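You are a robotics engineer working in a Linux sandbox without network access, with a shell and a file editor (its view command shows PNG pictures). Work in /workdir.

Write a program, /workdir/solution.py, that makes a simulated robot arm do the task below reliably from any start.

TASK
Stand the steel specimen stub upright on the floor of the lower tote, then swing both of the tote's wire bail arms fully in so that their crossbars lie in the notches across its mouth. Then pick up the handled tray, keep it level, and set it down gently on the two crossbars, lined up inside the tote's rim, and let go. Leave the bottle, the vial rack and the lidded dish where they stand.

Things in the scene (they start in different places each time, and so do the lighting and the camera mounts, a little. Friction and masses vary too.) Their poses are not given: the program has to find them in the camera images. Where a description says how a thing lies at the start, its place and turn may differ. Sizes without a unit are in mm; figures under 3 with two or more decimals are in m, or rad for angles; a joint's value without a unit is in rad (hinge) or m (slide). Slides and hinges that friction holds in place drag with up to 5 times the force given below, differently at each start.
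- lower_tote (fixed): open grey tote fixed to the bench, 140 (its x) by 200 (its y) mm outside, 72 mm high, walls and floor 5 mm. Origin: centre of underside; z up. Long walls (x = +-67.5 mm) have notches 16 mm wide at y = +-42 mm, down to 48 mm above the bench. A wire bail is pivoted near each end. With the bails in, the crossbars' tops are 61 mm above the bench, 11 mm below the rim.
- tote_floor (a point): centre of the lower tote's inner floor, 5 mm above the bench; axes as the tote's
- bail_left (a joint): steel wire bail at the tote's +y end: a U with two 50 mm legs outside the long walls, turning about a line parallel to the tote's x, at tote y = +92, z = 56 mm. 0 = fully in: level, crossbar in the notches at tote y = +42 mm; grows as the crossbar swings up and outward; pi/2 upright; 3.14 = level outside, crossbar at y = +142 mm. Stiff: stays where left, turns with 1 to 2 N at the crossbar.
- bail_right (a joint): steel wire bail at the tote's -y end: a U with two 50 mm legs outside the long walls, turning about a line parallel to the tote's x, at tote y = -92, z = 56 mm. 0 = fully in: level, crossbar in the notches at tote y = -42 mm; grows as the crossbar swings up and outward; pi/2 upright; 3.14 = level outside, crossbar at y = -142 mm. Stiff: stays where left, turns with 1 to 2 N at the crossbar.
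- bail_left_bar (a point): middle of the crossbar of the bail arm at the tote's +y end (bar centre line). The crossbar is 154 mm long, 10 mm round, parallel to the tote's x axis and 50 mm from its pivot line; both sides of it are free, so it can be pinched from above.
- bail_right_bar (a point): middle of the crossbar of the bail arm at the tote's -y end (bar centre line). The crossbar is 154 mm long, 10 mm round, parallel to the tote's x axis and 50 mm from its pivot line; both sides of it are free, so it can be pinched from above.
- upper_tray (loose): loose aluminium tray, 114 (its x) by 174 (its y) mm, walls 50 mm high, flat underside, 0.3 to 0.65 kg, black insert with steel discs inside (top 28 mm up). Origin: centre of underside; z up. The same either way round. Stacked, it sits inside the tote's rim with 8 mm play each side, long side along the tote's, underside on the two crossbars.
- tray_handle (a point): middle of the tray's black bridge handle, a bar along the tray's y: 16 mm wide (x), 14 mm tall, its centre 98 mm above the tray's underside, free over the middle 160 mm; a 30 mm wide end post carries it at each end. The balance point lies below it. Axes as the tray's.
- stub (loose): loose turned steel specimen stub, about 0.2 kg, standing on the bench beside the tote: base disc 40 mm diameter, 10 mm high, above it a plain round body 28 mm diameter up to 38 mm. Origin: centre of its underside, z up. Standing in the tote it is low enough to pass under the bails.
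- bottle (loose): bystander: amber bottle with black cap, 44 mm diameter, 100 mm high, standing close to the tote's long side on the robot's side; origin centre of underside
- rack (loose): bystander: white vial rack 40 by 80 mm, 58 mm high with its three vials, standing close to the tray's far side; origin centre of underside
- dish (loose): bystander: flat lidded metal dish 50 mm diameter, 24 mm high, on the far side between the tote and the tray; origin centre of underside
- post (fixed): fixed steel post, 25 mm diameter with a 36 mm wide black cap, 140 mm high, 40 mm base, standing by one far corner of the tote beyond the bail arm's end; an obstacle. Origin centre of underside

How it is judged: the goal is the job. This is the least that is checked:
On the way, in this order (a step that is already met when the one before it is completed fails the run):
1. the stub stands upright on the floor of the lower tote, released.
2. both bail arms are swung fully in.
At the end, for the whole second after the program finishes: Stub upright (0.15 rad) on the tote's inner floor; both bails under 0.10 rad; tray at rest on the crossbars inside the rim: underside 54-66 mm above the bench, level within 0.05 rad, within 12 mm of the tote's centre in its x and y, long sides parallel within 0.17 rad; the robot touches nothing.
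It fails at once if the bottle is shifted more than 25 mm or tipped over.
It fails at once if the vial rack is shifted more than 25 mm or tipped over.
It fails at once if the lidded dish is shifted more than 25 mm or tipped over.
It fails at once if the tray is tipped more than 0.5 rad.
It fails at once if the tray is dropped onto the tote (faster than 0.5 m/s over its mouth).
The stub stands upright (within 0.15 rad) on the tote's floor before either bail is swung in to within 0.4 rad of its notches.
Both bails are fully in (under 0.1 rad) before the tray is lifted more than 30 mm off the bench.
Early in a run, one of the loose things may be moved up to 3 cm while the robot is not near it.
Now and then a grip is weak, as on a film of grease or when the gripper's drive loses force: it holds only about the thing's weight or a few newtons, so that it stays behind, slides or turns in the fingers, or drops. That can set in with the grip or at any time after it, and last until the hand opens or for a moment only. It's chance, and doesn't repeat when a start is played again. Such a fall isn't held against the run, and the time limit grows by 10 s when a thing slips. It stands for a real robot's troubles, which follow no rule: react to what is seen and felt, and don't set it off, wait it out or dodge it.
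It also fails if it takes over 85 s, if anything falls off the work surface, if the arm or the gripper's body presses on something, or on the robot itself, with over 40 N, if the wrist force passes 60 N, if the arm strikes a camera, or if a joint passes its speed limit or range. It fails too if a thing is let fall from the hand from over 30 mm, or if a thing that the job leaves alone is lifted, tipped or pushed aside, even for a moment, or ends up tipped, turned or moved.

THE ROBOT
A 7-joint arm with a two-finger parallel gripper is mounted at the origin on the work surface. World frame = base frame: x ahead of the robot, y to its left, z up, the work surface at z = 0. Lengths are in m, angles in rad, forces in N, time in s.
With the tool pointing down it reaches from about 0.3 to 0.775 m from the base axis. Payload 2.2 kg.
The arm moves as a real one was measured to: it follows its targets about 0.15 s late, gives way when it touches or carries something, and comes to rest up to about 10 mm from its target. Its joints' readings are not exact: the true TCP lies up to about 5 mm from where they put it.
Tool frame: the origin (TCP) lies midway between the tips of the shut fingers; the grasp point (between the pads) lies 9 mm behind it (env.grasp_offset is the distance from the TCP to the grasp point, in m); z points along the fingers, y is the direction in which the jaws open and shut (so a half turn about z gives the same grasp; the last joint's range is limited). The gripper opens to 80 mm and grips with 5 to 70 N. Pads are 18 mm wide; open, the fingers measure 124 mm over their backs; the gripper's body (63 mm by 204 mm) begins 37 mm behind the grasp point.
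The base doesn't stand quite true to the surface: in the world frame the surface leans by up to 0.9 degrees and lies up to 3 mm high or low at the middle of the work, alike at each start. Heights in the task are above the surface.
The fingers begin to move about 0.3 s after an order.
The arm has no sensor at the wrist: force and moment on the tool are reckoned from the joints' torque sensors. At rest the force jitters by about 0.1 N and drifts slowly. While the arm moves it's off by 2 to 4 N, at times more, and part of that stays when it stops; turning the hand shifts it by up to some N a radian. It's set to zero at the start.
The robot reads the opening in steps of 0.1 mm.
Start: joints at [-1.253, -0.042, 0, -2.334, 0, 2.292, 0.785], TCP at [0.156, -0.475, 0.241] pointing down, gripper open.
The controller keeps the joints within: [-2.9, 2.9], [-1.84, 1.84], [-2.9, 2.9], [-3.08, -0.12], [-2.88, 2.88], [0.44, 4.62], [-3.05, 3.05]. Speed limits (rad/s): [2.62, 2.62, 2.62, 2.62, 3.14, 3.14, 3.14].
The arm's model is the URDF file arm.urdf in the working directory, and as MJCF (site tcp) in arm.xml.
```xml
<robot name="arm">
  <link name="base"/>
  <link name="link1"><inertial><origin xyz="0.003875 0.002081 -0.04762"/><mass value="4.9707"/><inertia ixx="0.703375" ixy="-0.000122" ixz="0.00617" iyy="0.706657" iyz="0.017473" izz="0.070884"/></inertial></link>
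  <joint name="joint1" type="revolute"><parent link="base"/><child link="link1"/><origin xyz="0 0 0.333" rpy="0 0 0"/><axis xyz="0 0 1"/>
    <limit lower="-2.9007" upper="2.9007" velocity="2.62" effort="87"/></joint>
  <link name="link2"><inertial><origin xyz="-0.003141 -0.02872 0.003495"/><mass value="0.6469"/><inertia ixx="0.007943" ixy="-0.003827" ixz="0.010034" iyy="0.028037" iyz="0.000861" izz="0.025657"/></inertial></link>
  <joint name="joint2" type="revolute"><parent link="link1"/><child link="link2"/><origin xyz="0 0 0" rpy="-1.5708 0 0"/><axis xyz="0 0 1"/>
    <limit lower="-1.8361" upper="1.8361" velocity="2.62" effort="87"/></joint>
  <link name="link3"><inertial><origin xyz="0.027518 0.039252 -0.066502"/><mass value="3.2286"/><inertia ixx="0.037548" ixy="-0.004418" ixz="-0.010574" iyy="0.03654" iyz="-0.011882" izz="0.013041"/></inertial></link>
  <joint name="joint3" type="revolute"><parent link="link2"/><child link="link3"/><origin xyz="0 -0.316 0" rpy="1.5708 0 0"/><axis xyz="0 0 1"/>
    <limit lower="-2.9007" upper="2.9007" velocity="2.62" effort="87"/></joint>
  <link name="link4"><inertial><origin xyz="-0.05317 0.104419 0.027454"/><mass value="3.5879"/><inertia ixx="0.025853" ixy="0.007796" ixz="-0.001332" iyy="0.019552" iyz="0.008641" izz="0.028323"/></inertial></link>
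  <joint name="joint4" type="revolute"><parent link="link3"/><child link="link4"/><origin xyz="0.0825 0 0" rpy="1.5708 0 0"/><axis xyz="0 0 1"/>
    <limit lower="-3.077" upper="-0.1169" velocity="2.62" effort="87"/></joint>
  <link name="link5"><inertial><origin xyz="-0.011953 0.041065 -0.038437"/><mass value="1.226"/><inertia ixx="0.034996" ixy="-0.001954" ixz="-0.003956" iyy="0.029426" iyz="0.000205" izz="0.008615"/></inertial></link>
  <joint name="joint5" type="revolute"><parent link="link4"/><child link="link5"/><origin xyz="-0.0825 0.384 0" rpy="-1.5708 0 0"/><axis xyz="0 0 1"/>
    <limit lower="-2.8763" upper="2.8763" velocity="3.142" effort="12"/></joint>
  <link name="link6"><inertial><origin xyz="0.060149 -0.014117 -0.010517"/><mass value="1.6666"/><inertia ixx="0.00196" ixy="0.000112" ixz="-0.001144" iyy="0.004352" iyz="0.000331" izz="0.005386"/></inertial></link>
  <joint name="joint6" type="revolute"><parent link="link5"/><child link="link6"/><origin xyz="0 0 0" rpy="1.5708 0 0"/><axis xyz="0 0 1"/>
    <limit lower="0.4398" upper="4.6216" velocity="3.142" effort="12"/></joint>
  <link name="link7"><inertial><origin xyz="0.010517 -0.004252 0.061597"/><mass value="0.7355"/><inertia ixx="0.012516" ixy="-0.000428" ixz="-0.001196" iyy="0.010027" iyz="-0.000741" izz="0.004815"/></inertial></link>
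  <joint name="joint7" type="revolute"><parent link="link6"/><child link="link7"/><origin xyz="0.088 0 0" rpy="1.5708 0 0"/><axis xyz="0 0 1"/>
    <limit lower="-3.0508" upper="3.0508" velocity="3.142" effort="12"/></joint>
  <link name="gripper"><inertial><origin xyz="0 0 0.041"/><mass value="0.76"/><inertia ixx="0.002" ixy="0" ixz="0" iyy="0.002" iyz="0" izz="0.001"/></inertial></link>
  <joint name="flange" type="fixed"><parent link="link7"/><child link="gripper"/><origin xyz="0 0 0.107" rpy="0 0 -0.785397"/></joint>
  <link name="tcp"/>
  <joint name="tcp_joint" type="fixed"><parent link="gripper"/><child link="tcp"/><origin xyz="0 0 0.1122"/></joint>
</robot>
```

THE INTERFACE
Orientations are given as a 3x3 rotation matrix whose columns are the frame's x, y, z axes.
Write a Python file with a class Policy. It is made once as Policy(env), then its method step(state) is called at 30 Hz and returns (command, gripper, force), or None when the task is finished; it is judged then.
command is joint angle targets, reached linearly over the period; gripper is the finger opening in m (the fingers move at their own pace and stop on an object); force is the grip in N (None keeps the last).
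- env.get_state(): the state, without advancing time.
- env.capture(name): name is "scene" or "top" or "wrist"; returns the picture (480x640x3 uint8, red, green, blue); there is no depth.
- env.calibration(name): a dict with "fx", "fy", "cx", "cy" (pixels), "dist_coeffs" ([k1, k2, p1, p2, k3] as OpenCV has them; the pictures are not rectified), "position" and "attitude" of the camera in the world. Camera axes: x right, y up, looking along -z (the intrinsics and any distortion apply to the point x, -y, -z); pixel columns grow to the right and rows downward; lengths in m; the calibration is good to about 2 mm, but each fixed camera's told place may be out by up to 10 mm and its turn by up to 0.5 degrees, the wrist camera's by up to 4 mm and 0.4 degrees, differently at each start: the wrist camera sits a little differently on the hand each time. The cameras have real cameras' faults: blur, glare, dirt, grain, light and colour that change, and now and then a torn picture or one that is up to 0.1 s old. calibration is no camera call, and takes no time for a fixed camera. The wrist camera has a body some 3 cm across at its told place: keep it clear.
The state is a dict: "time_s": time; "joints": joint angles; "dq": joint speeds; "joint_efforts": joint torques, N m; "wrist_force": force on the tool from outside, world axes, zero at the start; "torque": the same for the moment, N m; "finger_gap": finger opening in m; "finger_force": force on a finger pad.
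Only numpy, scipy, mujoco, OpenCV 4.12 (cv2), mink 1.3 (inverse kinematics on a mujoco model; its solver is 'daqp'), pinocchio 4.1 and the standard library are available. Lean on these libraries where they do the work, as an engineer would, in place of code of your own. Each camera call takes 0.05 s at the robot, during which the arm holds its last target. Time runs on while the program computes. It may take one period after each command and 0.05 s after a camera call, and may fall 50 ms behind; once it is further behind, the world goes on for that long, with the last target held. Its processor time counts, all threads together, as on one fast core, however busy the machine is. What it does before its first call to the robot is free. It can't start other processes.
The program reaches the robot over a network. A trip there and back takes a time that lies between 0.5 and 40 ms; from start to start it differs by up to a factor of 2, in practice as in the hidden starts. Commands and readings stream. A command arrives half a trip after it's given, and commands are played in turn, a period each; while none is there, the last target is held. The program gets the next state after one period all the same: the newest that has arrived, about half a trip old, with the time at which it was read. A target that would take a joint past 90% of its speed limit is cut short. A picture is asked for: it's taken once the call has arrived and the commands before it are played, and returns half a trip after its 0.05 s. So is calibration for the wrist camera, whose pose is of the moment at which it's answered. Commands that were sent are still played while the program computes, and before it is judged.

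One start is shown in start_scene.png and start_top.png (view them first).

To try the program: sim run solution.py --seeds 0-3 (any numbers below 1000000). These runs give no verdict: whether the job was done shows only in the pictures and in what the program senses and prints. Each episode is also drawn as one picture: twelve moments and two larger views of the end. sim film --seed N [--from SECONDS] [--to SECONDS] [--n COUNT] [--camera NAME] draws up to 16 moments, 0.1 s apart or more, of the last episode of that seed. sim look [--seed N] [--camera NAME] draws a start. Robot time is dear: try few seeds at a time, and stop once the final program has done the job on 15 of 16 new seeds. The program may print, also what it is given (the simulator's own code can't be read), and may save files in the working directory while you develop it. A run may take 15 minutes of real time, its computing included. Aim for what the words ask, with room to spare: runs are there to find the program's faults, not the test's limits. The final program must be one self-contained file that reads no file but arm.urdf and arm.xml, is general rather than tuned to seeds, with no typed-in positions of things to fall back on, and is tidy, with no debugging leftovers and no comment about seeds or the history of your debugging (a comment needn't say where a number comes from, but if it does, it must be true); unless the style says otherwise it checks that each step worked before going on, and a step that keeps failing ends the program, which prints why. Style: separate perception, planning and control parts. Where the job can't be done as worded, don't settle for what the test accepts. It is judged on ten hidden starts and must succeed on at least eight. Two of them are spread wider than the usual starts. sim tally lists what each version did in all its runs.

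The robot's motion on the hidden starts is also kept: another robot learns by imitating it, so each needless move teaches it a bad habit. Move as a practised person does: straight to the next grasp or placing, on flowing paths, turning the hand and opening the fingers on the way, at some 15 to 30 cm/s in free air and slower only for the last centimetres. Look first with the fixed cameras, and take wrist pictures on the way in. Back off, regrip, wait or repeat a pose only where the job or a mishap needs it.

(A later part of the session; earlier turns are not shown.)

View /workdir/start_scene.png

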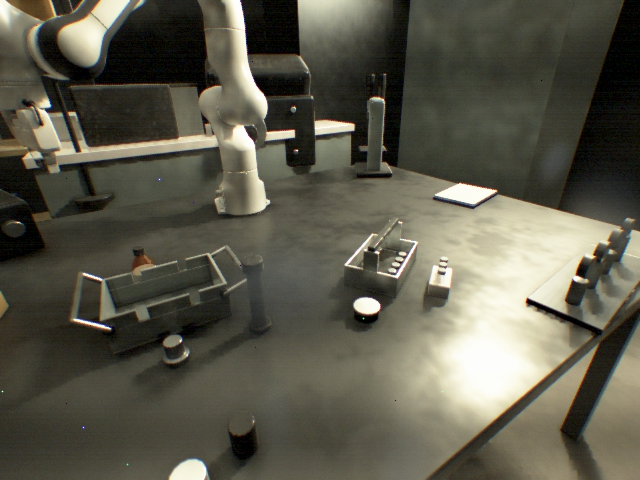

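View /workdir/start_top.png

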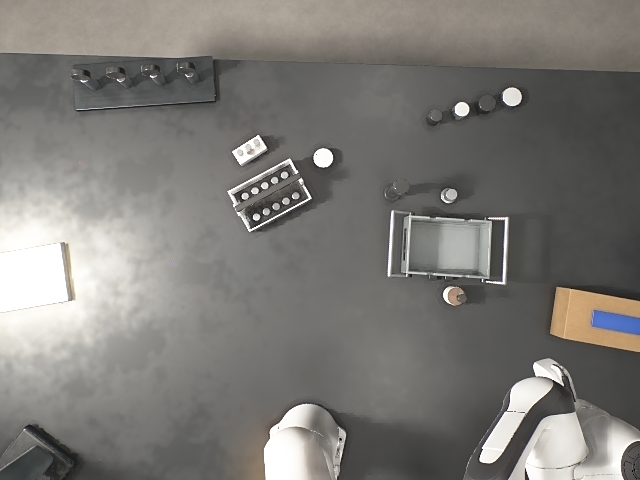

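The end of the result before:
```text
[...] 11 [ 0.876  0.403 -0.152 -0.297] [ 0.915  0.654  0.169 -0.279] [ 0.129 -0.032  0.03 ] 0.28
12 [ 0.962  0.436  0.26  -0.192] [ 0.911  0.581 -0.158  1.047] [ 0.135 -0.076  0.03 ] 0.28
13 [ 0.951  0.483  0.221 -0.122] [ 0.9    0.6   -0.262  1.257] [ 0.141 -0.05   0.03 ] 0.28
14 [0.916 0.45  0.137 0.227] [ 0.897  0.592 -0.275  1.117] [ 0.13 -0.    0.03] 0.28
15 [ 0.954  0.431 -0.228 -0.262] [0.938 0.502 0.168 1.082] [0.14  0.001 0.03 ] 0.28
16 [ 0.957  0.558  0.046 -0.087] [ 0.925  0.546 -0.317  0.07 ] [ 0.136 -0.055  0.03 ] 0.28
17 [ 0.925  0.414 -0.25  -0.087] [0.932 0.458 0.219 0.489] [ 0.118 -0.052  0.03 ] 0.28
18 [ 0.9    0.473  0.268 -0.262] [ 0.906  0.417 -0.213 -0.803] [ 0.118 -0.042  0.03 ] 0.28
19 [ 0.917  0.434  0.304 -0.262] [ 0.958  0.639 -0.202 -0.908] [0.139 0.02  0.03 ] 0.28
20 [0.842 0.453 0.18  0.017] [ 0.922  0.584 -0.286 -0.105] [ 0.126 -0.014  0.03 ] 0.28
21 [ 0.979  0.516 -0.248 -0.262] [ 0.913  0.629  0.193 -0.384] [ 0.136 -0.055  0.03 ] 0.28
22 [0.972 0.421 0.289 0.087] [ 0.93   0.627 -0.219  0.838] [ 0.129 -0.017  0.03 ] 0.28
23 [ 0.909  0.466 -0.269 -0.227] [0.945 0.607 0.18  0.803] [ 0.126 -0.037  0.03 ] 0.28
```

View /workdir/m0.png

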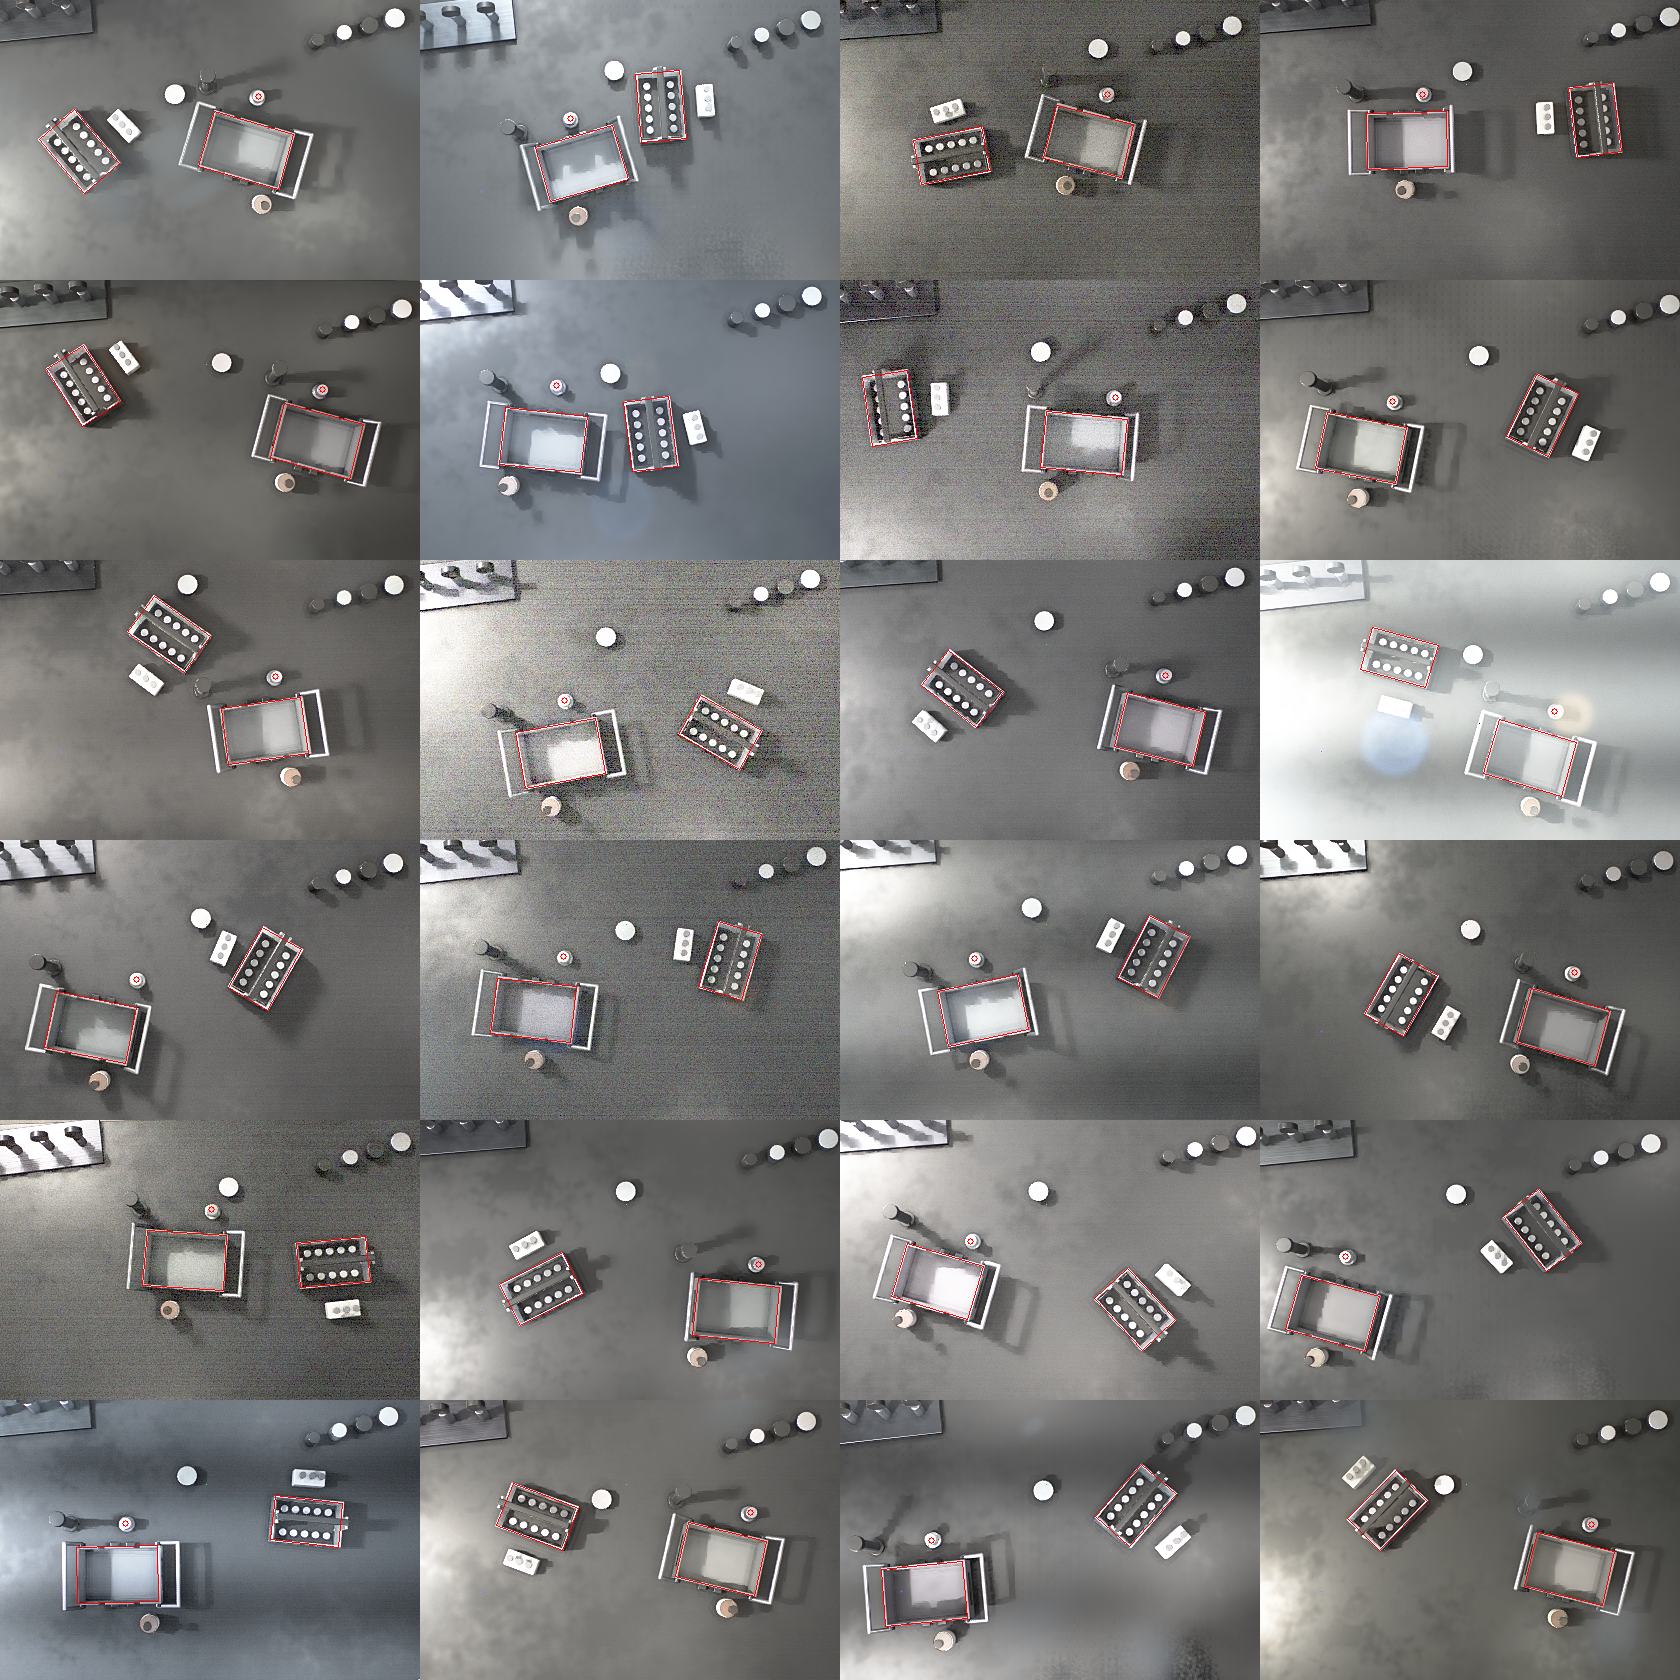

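```bash
cd /workdir; (sed '/^if __name__/,$d' dev/p0.py; cat <<'E'
import mujoco, mink, pickle, os
def down(yaw): return rz(yaw)@np.diag([1.,-1,-1])
class Policy:
    def __init__(s,env):
        s.env=env; s.m=mujoco.MjModel.from_xml_path('arm.xml'); s.cfg=mink.Configuration(s.m); s.d=mujoco.MjData(s.m)
        s.task=mink.FrameTask('tcp','site',1.,1.); s.post=mink.PostureTask(s.m,cost=[0,0,.02,0,0,0,0])
        s.post.set_target(np.zeros(7)); s.g=None; s.log=[]; s.pics=[]; s.gap=.08; s.bias=np.zeros(7); s.ki=0
    def fk(s,q):
        s.d.qpos[:]=q; mujoco.mj_kinematics(s.m,s.d); R=s.d.site_xmat[0].reshape(3,3)
        return np.r_[s.d.site_xpos[0],np.arctan2(R[1,0],R[0,0])]
    def ik(s,p):
        s.task.set_target(mink.SE3.from_rotation_and_translation(mink.SO3.from_matrix(down(p[3])),p[:3]))
        for _ in range(2): s.cfg.integrate_inplace(mink.solve_ik(s.cfg,[s.task,s.post],1.,'daqp',1e-6),1.)
        return s.cfg.q.copy()
    def pic(s,tag):
        t0=s.env.get_state(); im=s.env.capture('wrist'); t1=s.env.get_state()
        s.pics.append(dict(tag=tag,im=im,before=t0,after=t1,n=len(s.log)))
    def go(s,p,T,pics=(),tag=''):
        p0=s.p.copy(); n=int(T*30)
        for i in range(1,n+1):
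            u=i/n; s.p=p0+(np.array(p)-p0)*u**3*(10-15*u+6*u*u); yield
            if any(int(f*n)==i for f in pics): s.pic(tag)
    def wait(s,T):
        for _ in range(int(T*30)): yield
    def run(s):
        e=s.env; s.cfg.update(s.st['joints']); s.p=s.fk(s.st['joints'])
        s.info={n:(e.capture(n),e.calibration(n)) for n in('top','scene','wrist')}
        v=View(*s.info['top'])
        a=np.array(find_rect(v,(.135,.195),.072,np.radians(np.arange(-45,45,2.)))[1:]); b=np.array(find_rect(v,(.111,.171),.05,np.radians(np.arange(-90,90,2.)))[1:])
        st=find_stub(v,a); s.info.update(tote=a,tray=b,stub=st)
        yield from s.go([st[0],st[1],.19,a[2]],3.,(.6,.7,.8,.9),'in')
        yield from s.wait(.6); s.pic('stub19')
        yield from s.go([st[0],st[1],.11,a[2]],1.2,(.3,.5,.7),'down')
        yield from s.wait(.6); s.pic('stub11')
        yield from s.go([st[0],st[1],.17,a[2]],.6)
        c=a[:2]+rz(a[2])[:2,:2]@[0,-.11]
        yield from s.go([c[0],c[1],.17,a[2]],1.2)
        yield from s.wait(.6); s.pic('bail')
        yield from s.go([a[0],a[1],.17,a[2]],1.)
        yield from s.wait(.6); s.pic('tote')
        y=b[2]+np.pi/2; y=(y+np.pi/2)%np.pi-np.pi/2
        yield from s.go([b[0],b[1],.22,y],2.,(.7,.85),'totray')
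        yield from s.wait(.6); s.pic('tray22')
        yield from s.go([b[0],b[1],.15,y],1.,(.5,),'down')
        s.gap=0
        yield from s.wait(1.5); s.pic('tray15')
        for i in range(200):
            s.p[2]-=.0007; yield
            if i==20: f0=s.st['wrist_force'][2]
            if i>20 and s.st['wrist_force'][2]-f0>14: break
        yield from s.wait(.5)
        yield from s.go(s.p+[0,0,.04,0],.7)
        pickle.dump((s.info,s.pics,s.log),open(f'/workdir/data/ex_{a[0]:.3f}_{a[1]:.3f}.pkl','wb'))
    def step(s,st):
        s.st=st
        if s.g is None: s.g=s.run()
        try: next(s.g)
        except StopIteration: return None
        q=s.ik(s.p); s.log.append((st,q,s.p.copy(),s.gap))
        return q,s.gap,20
E
) > dev/ex.py; sim run dev/ex.py --seeds 0-1;  sim run dev/ex.py --seeds 11; sim run dev/ex.py --seeds 6; ls data/ex* pics
```

```text
seed 0: ran (21.35 s, 0.32 s of it while the program computed)
  peaks (forces smoothed over 0.04 s; joint_speed as a share of its limit): {'wrist_N': 16.77, 'joint_speed': 0.34}
seed 1: ran (21.36 s, 0.32 s of it while the program computed)
  peaks (forces smoothed over 0.04 s; joint_speed as a share of its limit): {'wrist_N': 16.81, 'joint_speed': 0.44}
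seed 0 drawn, picture: /workdir/pics/film_26_0.png
seed 1 drawn, picture: /workdir/pics/film_26_1.png
2 run
seed 11: ran (21.49 s, 0.33 s of it while the program computed)
  peaks (forces smoothed over 0.04 s; joint_speed as a share of its limit): {'wrist_N': 17.7, 'joint_speed': 0.36}
seed 11 drawn, picture: /workdir/pics/film_27_11.png
1 run
seed 6: ran (21.38 s, 0.31 s of it while the program computed)
  peaks (forces smoothed over 0.04 s; joint_speed as a share of its limit): {'wrist_N': 17.21, 'joint_speed': 0.32}
seed 6 drawn, picture: /workdir/pics/film_28_6.png
1 run
data/ex_0.403_-0.152.pkl
data/ex_0.491_0.107.pkl
data/ex_0.499_-0.115.pkl
data/ex_0.529_-0.115.pkl

pics:
film_26_0.png
film_26_1.png
film_27_11.png
film_28_6.png
look_1.png
look_2.png
look_3.png
look_4.png
look_5.png
look_6.png
```

```bash
cd /workdir; cd data; mv ex_0.403* ex11.pkl; mv ex_0.491* ex1.pkl; mv ex_0.499* ex6.pkl; mv ex_0.529* ex0.pkl; cd ..; python -c "import matplotlib" ; cat > dev/v.py <<'E'
import pickle,numpy as np,cv2,mujoco
m=mujoco.MjModel.from_xml_path('arm.xml');d=mujoco.MjData(m)
def fk(q):
    d.qpos[:]=q;mujoco.mj_kinematics(m,d);return d.site_xpos[0].copy(),d.site_xmat[0].reshape(3,3).copy()
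np.set_printoptions(precision=1,suppress=True,linewidth=200)
for j,k in enumerate((0,1,11,6)):
    info,pics,log=pickle.load(open(f'data/ex{k}.pkl','rb'))
    I=[cv2.putText(p['im'][...,::-1].copy(),p['tag'],(10,30),0,1,(0,0,255),2) for p in pics]
    I=[I[i] for i in (0,1,2,4,6,8,9,10,11,13,14,15)]
    cv2.imwrite(f'm{j}.png',np.vstack([np.hstack(I[i:i+3]) for i in range(0,12,3)]))
    print([(round(p['before']['time_s'],3),round(p['after']['time_s'],3),round(log[p['n']][0]['time_s'],3)) for p in pics[:6]])
    if j==0:
      for st,q,p,g in log[::4]:
        x,R=fk(st['joints']);print(f"{st['time_s']:.2f}",p[:3]*1e3,(x-p[:3])*1e3,(st['joints']-q)*1e3,st['wrist_force'],round(st['finger_gap']*1e3,1))
E
python dev/v.py
```

View /workdir/m0.png

View /workdir/m2.png

View /workdir/pics/film_26_0.png

```text
[(2.292, 2.358, 2.292), (2.625, 2.683, 2.625), (3.017, 3.075, 3.017), (3.375, 3.433, 3.375), (4.333, 4.4, 4.333), (4.733, 4.792, 4.733)]
0.00 [ 156.  -474.2  240.7] [-0. -0.  0.] [-0.1  0.8  0.1  1.4  0.  -2.2 -0. ] [0. 0. 0.] 80.5
0.62 [ 156.8 -473.7  240.6] [-0.8 -0.5  0. ] [-2.   1.3  0.1  2.1  0.  -2.5 -0.4] [-0.  -0.3  0.2] 80.5
0.76 [ 160.3 -471.4  240.2] [-4.5 -2.3 -0.1] [-10.2   3.6   0.1   4.8   0.   -4.   -1.9] [ 0.  -0.1  0. ] 80.5
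0.89 [ 168.2 -466.4  239.4] [-11.   -6.4   0.2] [-25.8   8.3   0.6  11.5   0.   -7.3  -5.4] [-0.7 -0.4  0.4] 80.0
1.02 [ 181.3 -458.   238.1] [-18.  -11.4   0.3] [-44.8  15.1   2.7  20.7   0.  -12.4 -11.5] [-0.4 -0.3  0. ] 80.0
1.16 [ 200.1 -446.   236.3] [-25.1 -16.9   0. ] [-65.9  22.5   5.7  30.    0.  -19.3 -20.5] [-1.9 -0.9 -0.1] 80.0
1.29 [ 224.7 -430.4  233.8] [-32.2 -22.5  -0.4] [-88.2  27.9   9.2  36.7   0.  -27.5 -26.4] [-2.9 -1.5  1. ] 80.0
1.43 [ 254.6 -411.4  230.8] [-38.7 -27.1  -0.5] [-109.7   26.9   13.1   37.2    0.   -36.3  -29.4] [-2.5  0.5 -0.7] 80.0
1.56 [ 289.1 -389.3  227.4] [-44.8 -30.3   0.5] [-128.4   15.6   17.    28.     0.   -43.6  -30.4] [-3.7 -0.4 -0.4] 80.0
1.69 [ 327.4 -364.9  223.6] [-50.1 -32.2   2.2] [-142.1   -6.    20.6    7.2    0.   -43.6  -29.2] [-3.9 -0.4 -1. ] 80.0
1.82 [ 368.3 -338.9  219.5] [-55.4 -31.8   5.7] [-149.1  -40.6   23.3  -26.2    0.   -39.3  -24.7] [-2.1 -1.   0.1] 80.0
1.96 [ 410.5 -312.   215.3] [-60.9 -29.3   8.4] [-148.4  -80.6   25.   -71.6    0.   -24.9  -17. ] [-3.5  0.7 -0.7] 80.0
2.09 [ 452.7 -285.1  211.1] [-64.2 -27.6   9.6] [-141.3 -109.8   25.6 -110.7    0.    -7.7   -7.1] [-5.   0.1 -1.5] 80.0
2.23 [ 493.6 -259.1  207.1] [-64.3 -26.6  10.1] [-129.8 -125.7   25.7 -137.8    0.     7.8    3.2] [-6.2 -0.5 -0.7] 80.0
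2.42 [ 531.8 -234.7  203.3] [-42.7 -13.5   7.1] [ -80.3  -99.8   25.7 -121.5    0.    26.    14.2] [-3.2  1.1 -0. ] 80.0
2.56 [ 566.4 -212.7  199.8] [-52.4 -22.2   5.3] [ -95.7 -117.3   25.6 -158.     0.    48.8   23.6] [-5.9 -1.7 -0.9] 80.0
2.75 [ 596.3 -193.6  196.8] [-36.1 -13.3   6. ] [ -66.  -101.1   25.6 -142.9    0.    68.7   34.5] [-4.4 -0.3  0. ] 80.0
2.88 [ 620.9 -178.   194.4] [-38.4 -13.7   4.2] [ -64.5 -107.2   25.3 -161.1    0.    79.2   43.4] [-6.  -1.4 -0.9] 80.0
3.02 [ 639.7 -166.   192.5] [-34.4 -12.7   4.4] [ -58.6 -102.5   25.3 -156.5    0.    80.7   42.5] [-6.1 -1.5 -1.4] 80.0
3.21 [ 652.8 -157.6  191.2] [-20.5  -3.6   2.1] [ -35.9  -69.6   23.2 -112.4    0.    66.1   38.6] [-6.  -1.6 -0.9] 80.0
3.34 [ 660.6 -152.6  190.4] [-17.2  -3.9   1. ] [-32.4 -58.8  21.  -98.1   0.   60.3  31.3] [-7.2 -1.7 -0.4] 80.0
3.53 [ 664.2 -150.3  190.1] [-7.9  1.1  0.5] [-20.8 -34.4  20.2 -59.8   0.   44.2  24. ] [-7.7  0.  -0.3] 80.0
3.67 [ 665.  -149.8  190. ] [-5.   1.9 -0.3] [-16.9 -24.3  18.4 -44.9   0.   37.2  19.8] [-7.9 -1.1 -0.9] 80.0
3.80 [ 665.  -149.8  190. ] [-3.1  1.9 -0.4] [-15.6 -18.2  17.9 -34.9  -0.   32.1  16.6] [-7.8 -1.1 -1.1] 80.0
3.93 [ 665.  -149.8  190. ] [-2.7  1.8 -0.3] [-15.5 -16.4  17.7 -31.6   0.   29.7  15.3] [-8.  -1.1 -1.2] 80.0
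4.07 [ 665.  -149.8  190. ] [-2.7  1.7 -0.2] [-15.5 -16.4  17.6 -31.1   0.   28.8  14.8] [-8.  -0.8 -0.9] 80.0
4.20 [ 665.  -149.8  190. ] [-2.7  1.7 -0.2] [-15.5 -16.4  17.6 -31.    0.   28.7  14.7] [-7.9 -0.8 -1. ] 80.0
4.33 [ 665.  -149.8  190. ] [-2.7  1.7 -0.2] [-15.5 -16.4  17.6 -31.    0.   28.6  14.7] [-7.9 -0.9 -1.1] 80.0
4.53 [ 665.  -149.8  188.3] [-2.7  1.7  1.5] [-15.5 -18.6  17.6 -29.9   0.   25.3  14.7] [-7.9 -0.8 -1.2] 80.0
4.67 [ 665.  -149.8  181.7] [-2.8  1.7  7.7] [-15.5 -26.7  17.6 -26.    0.   12.7  14.6] [-7.9 -0.9 -0.9] 80.0
4.86 [ 665.  -149.8  169.8] [-4.2  2.1 13. ] [-15.5 -33.3  17.6 -19.8   0.   -9.9  14.7] [-6.4 -1.5 -0.2] 80.0
4.99 [ 665.  -149.8  154.2] [-5.9  2.5 20.8] [-15.5 -44.4  17.6 -13.5   0.  -38.8  14.7] [-6.4 -1.2  0.4] 80.0
5.18 [ 665.  -149.8  137.7] [-7.5  2.9 18.2] [-15.5 -39.2  17.5  -9.1   0.  -52.9  14.6] [-7.5 -2.2  1. ] 80.0
5.32 [ 665.  -149.8  123.6] [-7.1  2.8 19.3] [-15.4 -40.1  17.3  -7.1   0.  -57.3  14.6] [-5.6 -1.2  0.1] 80.0
5.51 [ 665.  -149.8  114.3] [-6.6  2.7 10.5] [-15.3 -25.   17.2  -6.7   0.  -43.4  14.5] [-5.7 -1.6 -0.4] 80.0
5.64 [ 665.  -149.8  110.4] [-6.2  2.6  6.7] [-15.1 -18.4  17.   -6.7   0.  -35.8  14.4] [-6.3 -1.2  0.2] 80.0
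5.78 [ 665.  -149.8  110. ] [-6.1  2.6  2.1] [-15.1 -10.7  17.   -6.7   0.  -27.4  14.3] [-5.8 -1.4  0.3] 80.0
5.91 [ 665.  -149.8  110. ] [-5.9  2.6  0.5] [-15.1  -7.9  16.9  -6.7   0.  -23.7  14.3] [-5.7 -1.   0.2] 80.0
6.04 [ 665.  -149.8  110. ] [-5.7  2.6  0.6] [-15.   -7.9  16.9  -6.7   0.  -22.8  14.3] [-5.6 -1.1  0.2] 80.0
6.17 [ 665.  -149.8  110. ] [-5.7  2.5  0.6] [-15.   -7.8  16.9  -6.7   0.  -22.6  14.3] [-5.7 -1.   0.1] 80.0
6.31 [ 665.  -149.8  110. ] [-5.6  2.5  0.6] [-15.   -7.8  16.9  -6.7   0.  -22.6  14.3] [-5.8 -1.   0. ] 80.0
6.51 [ 665.  -149.8  112.1] [-5.6  2.5 -1.5] [-15.   -4.2  16.9  -6.7   0.  -19.   14.3] [-5.7 -1.1  0.1] 80.0
6.64 [ 665.  -149.8  127.9] [ -5.5   2.5 -17.2] [-15.   21.9  16.9  -7.2   0.    8.   14.3] [-5.9 -0.9 -0.3] 80.0
6.78 [ 665.  -149.8  152.1] [ -1.7   1.7 -36.7] [-15.   57.9  16.9  -4.    0.   50.9  14.3] [-7.2 -0.4 -3.2] 80.0
6.91 [ 665.  -149.8  167.9] [  5.2   0.1 -34. ] [-14.9  59.8  16.9   1.2   0.   70.6  14.1] [-6.2 -0.3 -1.6] 80.0
7.04 [ 665.  -149.9  170. ] [  6.3  -0.2 -10.6] [-14.7  23.9  16.9   5.5   0.   36.8  14.1] [-6.2 -1.7 -1.2] 80.0
7.17 [ 661.4 -151.4  170. ] [8.2 1.8 2.2] [-11.3  11.5  16.9  21.1   0.    5.7  17.4] [-6.1 -0.3  0.3] 80.0
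7.31 [ 647.6 -157.1  170. ] [19.   7.5 -0.6] [  1.8  46.1  15.8  72.9   0.  -19.3  29.8] [-4.6 -1.  -0.3] 80.0
7.44 [ 622.5 -167.7  170. ] [37.  14.1 -6. ] [ 26.8 103.7   7.7 155.3   0.  -57.9  48.1] [-3.5 -1.1 -1.1] 80.0
7.58 [ 589.7 -181.4  170. ] [52.6 18.  -8.8] [  53.8  150.4   -4.6  225.2    0.  -100.8   65.7] [-3.1  0.9 -1.2] 80.0
7.71 [ 555.2 -195.9  170. ] [59.3 16.4 -8. ] [  66.5  164.6  -11.4  246.8    0.  -120.    74.8] [-3.6  0.4 -1.4] 80.0
7.84 [ 525.6 -208.4  170. ] [53.5 11.4 -7. ] [  63.7  148.3  -13.7  219.4    0.  -114.9   72.1] [-4.3 -0.9  0.3] 80.0
7.97 [ 506.  -216.6  170. ] [37.8  6.  -6.2] [ 49.5 111.6 -13.9 160.9   0.  -94.4  58.2] [-5.6 -1.9 -0.3] 80.0
8.11 [ 497.9 -220.   170. ] [18.6  1.3 -5.2] [ 30.   67.3 -13.9  94.4   0.  -68.7  37.4] [-4.9 -0.5 -0.4] 80.0
8.24 [ 497.  -220.4  170. ] [ 4.2 -1.2 -3.9] [ 15.6  31.9 -13.9  43.7   0.  -47.2  20.6] [-6.3 -1.9  0.2] 80.0
8.38 [ 497.  -220.4  170. ] [-0.  -0.3 -3.1] [ 13.6  17.6 -13.5  23.8   0.  -35.8  16.3] [-5.8 -2.   0.5] 80.0
8.51 [ 497.  -220.4  170. ] [ 0.1  0.3 -3.3] [ 13.6  16.5 -12.6  21.1   0.  -31.6  16.2] [-5.5 -1.9  0.5] 80.0
8.64 [ 497.  -220.4  170. ] [ 0.2  0.3 -3.3] [ 13.6  16.5 -12.5  20.9   0.  -30.8  15.9] [-5.9 -2.1  0.6] 80.0
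8.78 [ 497.  -220.4  170. ] [ 0.2  0.3 -3.2] [ 13.7  16.5 -12.5  20.9   0.  -30.7  15.9] [-5.6 -2.1  0.5] 80.0
8.97 [ 497.3 -219.5  170. ] [-0.1 -0.6 -3.2] [ 11.9  16.8 -12.5  21.3   0.  -30.8  14.1] [-5.9 -2.1  0.6] 80.0
9.10 [ 499.8 -211.3  170. ] [-2.5 -8.7 -3.2] [ -3.8  19.1 -12.3  24.7   0.  -31.9  -1.6] [-5.9 -2.2  0.5] 80.0
9.23 [ 505.4 -192.9  170. ] [ -7.  -23.9  -3.5] [-38.9  23.2  -6.5  30.1   0.  -33.6 -37. ] [-7.1 -3.4  0.8] 80.0
9.37 [ 513.1 -167.8  170. ] [-10.1 -36.1  -4.2] [-72.3  26.    3.2  32.    0.  -33.7 -77.1] [-5.6 -2.9 -0.6] 80.0
9.50 [ 520.7 -142.7  170. ] [ -9.3 -36.2  -4.8] [-80.2  24.7  10.7  28.4   0.  -32.  -86.8] [-5.5 -2.7 -1.7] 80.0
9.63 [ 526.4 -124.3  170. ] [ -6.2 -25.7  -4.6] [-63.1  20.7  13.7  23.    0.  -30.3 -71.2] [-6.7 -2.1 -0.5] 80.0
9.77 [ 528.9 -116.1  170. ] [ -2.6 -10.9  -4.3] [-34.9  18.4  13.7  20.7   0.  -29.4 -43.6] [-6.7 -2.5 -0.1] 80.0
9.90 [ 529.2 -115.2  170. ] [ 0.   0.3 -4.2] [-13.8  18.3  13.7  20.4   0.  -28.8 -20.3] [-6.1 -2.2  0.9] 80.0
10.03 [ 529.2 -115.2  170. ] [ 0.4  1.8 -4.2] [-10.4  18.2  13.2  20.4   0.  -28.7 -14.3] [-6.6 -3.1  0.8] 80.0
10.17 [ 529.2 -115.2  170. ] [ 0.1  0.4 -4.2] [-10.4  18.3  10.6  20.4   0.  -28.7 -14.3] [-5.8 -1.9  1.2] 80.0
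10.30 [ 529.2 -115.2  170. ] [ 0.1  0.2 -4.2] [-10.4  18.3  10.3  20.4   0.  -28.7 -14.3] [-5.7 -2.   1.1] 80.0
10.43 [ 529.2 -115.2  170. ] [ 0.1  0.2 -4.2] [-10.4  18.2  10.3  20.4   0.  -28.7 -14.3] [-5.7 -1.9  1. ] 80.0
10.62 [ 529.2 -114.7  170.1] [ 0.1 -0.3 -4.3] [-11.2  18.6  10.3  20.7   0.  -28.6 -14. ] [-5.8 -1.9  1.2] 80.0
10.76 [ 529.2 -109.9  170.7] [ 0.  -5.1 -4.9] [-20.   22.2  10.3  23.9   0.  -28.3 -10.8] [-5.7 -1.9  1.1] 80.0
10.89 [529.3 -96.7 172.3] [  0.2 -17.1  -6.4] [-41.7  31.1  10.3  31.8   0.  -27.1  -2.2] [-6.1 -2.7  1.3] 80.0
11.03 [529.5 -73.5 175.2] [  1.4 -31.6  -8.7] [-68.2  42.9  10.3  41.3   0.  -24.1  12.3] [-5.9 -3.9 -0.8] 80.0
11.16 [529.8 -40.4 179.3] [  2.8 -44.6 -11. ] [-93.6  50.2  11.   43.6   0.  -17.6  32.4] [-7.1 -3.6 -2.1] 80.0
11.29 [530.1   1.1 184.5] [  4.1 -54.5 -12.5] [-117.2   48.5   14.9   34.5    0.    -6.4   56.5] [-7.9 -4.3 -1.3] 80.0
11.43 [530.5  48.5 190.3] [  4.8 -61.1 -13.3] [-135.    36.5   19.6   13.1    0.    10.5   75.7] [-6.1 -4.3 -1.7] 80.0
11.56 [531.   98.6 196.6] [  4.6 -63.9 -13.5] [-142.9   16.2   23.2  -18.6    0.    32.7   89. ] [-6.6 -3.6 -0.3] 80.0
11.69 [531.4 147.7 202.7] [  1.7 -62.6 -13.7] [-138.6  -10.4   25.2  -59.2    0.    58.2   98.4] [-6.9 -5.  -0.4] 80.0
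11.82 [531.7 192.6 208.2] [ -1.7 -57.5 -10.8] [-124.2  -38.4   25.7  -91.5    0.    71.6  103. ] [-6.8 -4.8 -1.6] 80.0
11.96 [532.1 230.2 212.9] [ -5.6 -49.3  -4.7] [-103.6  -64.7   25.7 -112.3    0.    73.1  100.6] [-6.8 -5.2 -1.4] 80.0
12.16 [532.3 258.4 216.4] [ -7.7 -28.8  -1.5] [-65.4 -60.5  25.5 -97.8   0.   63.1  81. ] [-7.9 -5.7 -0.7] 80.0
12.29 [532.5 276.5 218.7] [ -5.5 -28.7  -3. ] [-65.2 -54.4  25.2 -93.9   0.   63.8  63. ] [-8.4 -6.7 -1. ] 80.0
12.49 [532.5 285.2 219.7] [-5.2 -7.  -0.8] [-31.3 -31.1  24.7 -53.7   0.   45.4  43.6] [-6.3 -5.8 -0.2] 80.0
12.62 [532.5 287.2 220. ] [-4.  -3.5 -1. ] [-23.6 -22.1  21.3 -40.2  -0.   37.8  30.4] [-7.1 -6.9 -1. ] 80.0
12.76 [532.5 287.2 220. ] [-2.7 -1.2 -0.5] [-19.7 -15.8  19.7 -29.5   0.   31.9  20.2] [-7.2 -6.6 -0.6] 80.0
12.89 [532.5 287.2 220. ] [-2.4 -0.7 -0.5] [-18.4 -13.9  19.  -26.2   0.   29.3  16.5] [-6.9 -6.8 -0.7] 80.0
13.03 [532.5 287.2 220. ] [-2.3 -1.  -0.5] [-18.4 -13.8  18.5 -26.    0.   28.7  15. ] [-6.8 -7.1 -0.6] 80.0
13.16 [532.5 287.2 220. ] [-2.3 -1.  -0.5] [-18.4 -13.8  18.4 -26.    0.   28.6  14.5] [-6.7 -6.9 -0.5] 80.0
13.29 [532.5 287.2 220. ] [-2.3 -1.  -0.5] [-18.4 -13.8  18.4 -26.    0.   28.5  14.4] [-6.8 -6.9 -0.5] 80.0
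13.48 [532.5 287.2 217.5] [-2.3 -1.   2. ] [-18.4 -17.2  18.4 -24.    0.   23.1  14.4] [-6.8 -6.8 -0.6] 80.0
13.62 [532.5 287.2 208.6] [-2.4 -1.1 10.3] [-18.4 -28.9  18.4 -17.1   0.    3.6  14.4] [-6.6 -7.1 -0. ] 80.0
13.75 [532.5 287.2 193.6] [-3.2 -1.5 20.6] [-18.4 -43.3  18.4  -6.9   0.  -28.7  14.4] [-5.6 -6.6  0.8] 80.0
13.94 [532.5 287.2 176.4] [-5.7 -2.8 18.9] [-18.4 -38.2  18.4   2.2   0.  -58.5  14.4] [-9.4 -6.1  0.8] 80.0
14.07 [532.5 287.2 161.4] [-5.1 -2.4 19.6] [-18.4 -36.5  18.3   8.2   0.  -68.7  14.4] [-8.1 -5.8  0.6] 80.0
14.21 [532.5 287.2 152.5] [-4.9 -2.2 15.3] [-18.3 -29.3  18.3   7.    0.  -61.2  14.4] [-8.  -6.3  0.9] 80.0
14.34 [532.5 287.2 150. ] [-4.8 -2.2  5.3] [-18.3 -12.1  18.3   3.5   0.  -41.1  14.3] [-8.3 -7.   0.1] 80.0
14.47 [532.5 287.2 150. ] [-4.2 -1.9 -0.7] [-18.4  -0.5  18.2   3.3   0.  -28.   14.2] [-7.7 -7.5  0.3] 80.0
14.61 [532.5 287.2 150. ] [-3.8 -1.7 -0.9] [-18.3   0.2  18.2   3.3   0.  -25.2  14.2] [-8.2 -7.7  0.6] 80.0
14.74 [532.5 287.2 150. ] [-3.7 -1.6 -0.8] [-18.3   0.2  18.1   3.3   0.  -24.6  14.2] [-8.2 -7.6  0.1] 79.3
14.88 [532.5 287.2 150. ] [-3.7 -1.6 -0.8] [-18.3   0.2  18.1   3.3   0.  -24.5  14.2] [-8.1 -7.6  0.3] 68.4
15.01 [532.5 287.2 150. ] [-3.6 -1.6 -0.8] [-18.3   0.1  18.1   3.3   0.  -24.5  14.2] [-8.2 -7.6  0.4] 55.2
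15.14 [532.5 287.2 150. ] [-3.7 -1.6 -0.8] [-18.3   0.2  18.1   3.3   0.  -24.5  14.2] [-8.2 -7.6  0.3] 41.8
15.28 [532.5 287.2 150. ] [-3.7 -1.6 -0.8] [-18.3   0.2  18.1   3.3   0.  -24.5  14.2] [-8.1 -7.7  0.4] 28.5
15.41 [532.5 287.2 150. ] [-3.7 -1.6 -0.8] [-18.3   0.2  18.2   3.3   0.  -24.5  14.2] [-8.2 -7.7  0.4] 15.1
15.54 [532.5 287.2 150. ] [-3.7 -1.6 -0.8] [-18.3   0.2  18.1   3.3   0.  -24.5  14.2] [-8.2 -7.7  0.4] 2.5
15.68 [532.5 287.2 150. ] [-3.6 -1.6 -0.8] [-18.3   0.2  18.1   3.3   0.  -24.5  14.2] [-8.1 -7.7  0.4] 0.5
15.81 [532.5 287.2 150. ] [-3.7 -1.6 -0.8] [-18.3   0.2  18.2   3.3   0.  -24.5  14.2] [-8.2 -7.8  0.3] 0.5
16.01 [532.5 287.2 148.6] [-3.6 -1.6  0.6] [-18.3  -2.3  18.1   3.7   0.  -27.3  14.2] [-8.2 -7.6  0.3] 0.5
16.14 [532.5 287.2 145.8] [-3.6 -1.6  3.4] [-18.3  -7.3  18.1   4.4   0.  -33.   14.2] [-8.1 -7.6  0.3] 0.5
16.27 [532.5 287.2 143. ] [-3.8 -1.6  5.8] [-18.3 -11.9  18.1   4.7   0.  -38.4  14.2] [-8.1 -7.4  0.8] 0.5
16.41 [532.5 287.2 140.2] [-4.1 -1.8  6.3] [-18.3 -13.6  18.1   3.7   0.  -39.8  14.2] [-8.4 -7.3  0.6] 0.5
16.54 [532.5 287.2 137.4] [-4.2 -1.8  5.7] [-18.3 -12.7  18.2   3.4   0.  -38.9  14.2] [-7.3 -6.8  0.4] 0.5
16.68 [532.5 287.2 134.6] [-4.1 -1.8  5.4] [-18.3 -11.9  18.1   3.7   0.  -38.5  14.2] [-7.8 -6.5  0.3] 0.5
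16.81 [532.5 287.2 131.8] [-4.  -1.7  5.5] [-18.3 -12.   18.1   3.9   0.  -38.8  14.2] [-7.9 -6.3 -0.4] 0.5
16.94 [532.5 287.2 129. ] [-4.1 -1.7  5.7] [-18.3 -12.4  18.1   3.7   0.  -39.   14.1] [-7.4 -7.1 -0.1] 0.5
17.07 [532.5 287.2 126.2] [-4.1 -1.7  5.7] [-18.3 -12.6  18.1   3.5   0.  -39.   14.1] [-7.2 -6.5  1.2] 0.5
17.21 [532.5 287.2 123.4] [-4.1 -1.7  5.7] [-18.3 -12.7  18.1   3.3   0.  -39.   14.1] [-7.6 -6.6  0.7] 0.5
17.34 [532.5 287.2 120.6] [-4.1 -1.7  5.7] [-18.3 -12.7  18.1   3.2   0.  -39.   14. ] [-7.5 -7.3  0.4] 0.5
17.48 [532.5 287.2 117.8] [-4.1 -1.7  5.7] [-18.3 -12.8  18.1   3.1   0.  -39.   14. ] [-8.  -8.3  0.2] 0.5
17.61 [532.5 287.2 115. ] [-4.1 -1.7  5.7] [-18.3 -13.   18.1   3.    0.  -39.   14. ] [-8.5 -8.  -1. ] 0.5
17.74 [532.5 287.2 112.2] [-4.1 -1.7  5.7] [-18.3 -13.1  18.    2.9   0.  -39.   13.9] [-9.2 -7.4 -0.5] 0.5
17.88 [532.5 287.2 109.4] [-4.1 -1.7  5.7] [-18.3 -13.2  18.    2.7   0.  -39.   13.9] [-8.8 -6.7 -0.7] 0.5
18.01 [532.5 287.2 106.6] [-4.1 -1.7  5.7] [-18.3 -13.3  18.    2.5   0.  -39.   13.9] [-7.8 -6.9  0.4] 0.5
18.14 [532.5 287.2 103.8] [-4.1 -1.7  5.8] [-18.3 -13.5  18.    2.4   0.  -38.9  13.9] [-7.3 -6.5  0.7] 0.5
18.27 [532.5 287.2 101. ] [-4.1 -1.7  5.9] [-18.3 -13.9  18.    2.1   0.  -38.9  13.8] [-11.2  -8.7  10.2] 0.5
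18.41 [532.5 287.2  98.2] [-4.  -1.6  8.8] [-18.3 -19.5  18.    1.8   0.  -43.7  13.8] [-9.4 -8.3  5.2] 0.5
18.54 [532.5 287.2  95.4] [-4.  -1.6 11.5] [-18.3 -25.2  18.    1.    0.  -48.2  13.8] [-9.8 -8.5  8. ] 0.5
18.68 [532.5 287.2  92.6] [-4.  -1.6 14.2] [-18.3 -30.8  18.    0.1   0.  -52.6  13.8] [-10.6  -8.9  10.9] 0.5
18.81 [532.5 287.2  89.8] [-4.1 -1.6 16.9] [-18.3 -36.5  18.   -0.8   0.  -57.   13.8] [-11.5  -9.3  13.8] 0.5
18.94 [532.5 287.2  89.8] [-4.1 -1.6 16.8] [-18.3 -36.5  18.   -1.2   0.  -56.3  13.8] [-12.2 -10.   16.7] 0.5
19.07 [532.5 287.2  89.8] [-3.8 -1.5 16.8] [-18.3 -36.5  18.   -1.6   0.  -54.2  13.8] [-11.3  -9.8  15.5] 0.5
19.21 [532.5 287.2  89.8] [-3.8 -1.5 16.8] [-18.3 -36.5  18.   -1.7   0.  -53.7  13.8] [-11.4  -9.6  15.4] 0.5
19.34 [532.5 287.2  89.8] [-3.8 -1.5 16.7] [-18.3 -36.4  18.   -1.7   0.  -53.5  13.8] [-11.5  -9.5  15.5] 0.5
19.48 [532.5 287.2  93.5] [-3.8 -1.5 13.1] [-18.3 -29.1  18.   -1.1   0.  -46.8  13.8] [-11.5  -9.6  15.4] 0.5
19.61 [532.5 287.2 104.5] [-3.8 -1.5  2.1] [-18.3  -7.   18.    0.2   0.  -25.9  13.8] [-11.7  -9.6  15.5] 0.5
19.74 [532.5 287.2 118.4] [ -3.6  -1.4 -11.4] [-18.3  19.5  18.    0.6   0.    0.8  13.8] [-9.7 -8.5  4.8] 0.5
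19.88 [532.5 287.2 127.8] [ -2.   -0.5 -18.9] [-18.3  36.3  18.    3.3   0.   19.2  13.8] [-8.6 -7.3 -2.1] 0.5
20.01 [532.5 287.2 129.8] [  2.    1.5 -12.2] [-18.3  28.3  18.    7.1   0.   23.3  13.6] [-7.9 -6.3 -1.4] 0.5
[(2.283, 2.35, 2.283), (2.617, 2.675, 2.617), (3.008, 3.067, 3.008), (3.367, 3.425, 3.367), (4.325, 4.383, 4.325), (4.717, 4.775, 4.717)]
[(2.308, 2.367, 2.308), (2.633, 2.692, 2.633), (3.025, 3.083, 3.025), (3.383, 3.45, 3.383), (4.35, 4.408, 4.35), (4.742, 4.8, 4.742)]
[(2.292, 2.35, 2.292), (2.617, 2.675, 2.617), (3.008, 3.067, 3.008), (3.367, 3.425, 3.367), (4.325, 4.383, 4.325), (4.717, 4.783, 4.717)]
Traceback (most recent call last):
  File "<string>", line 1, in <module>
    import matplotlib
ModuleNotFoundError: No module named 'matplotlib'
```

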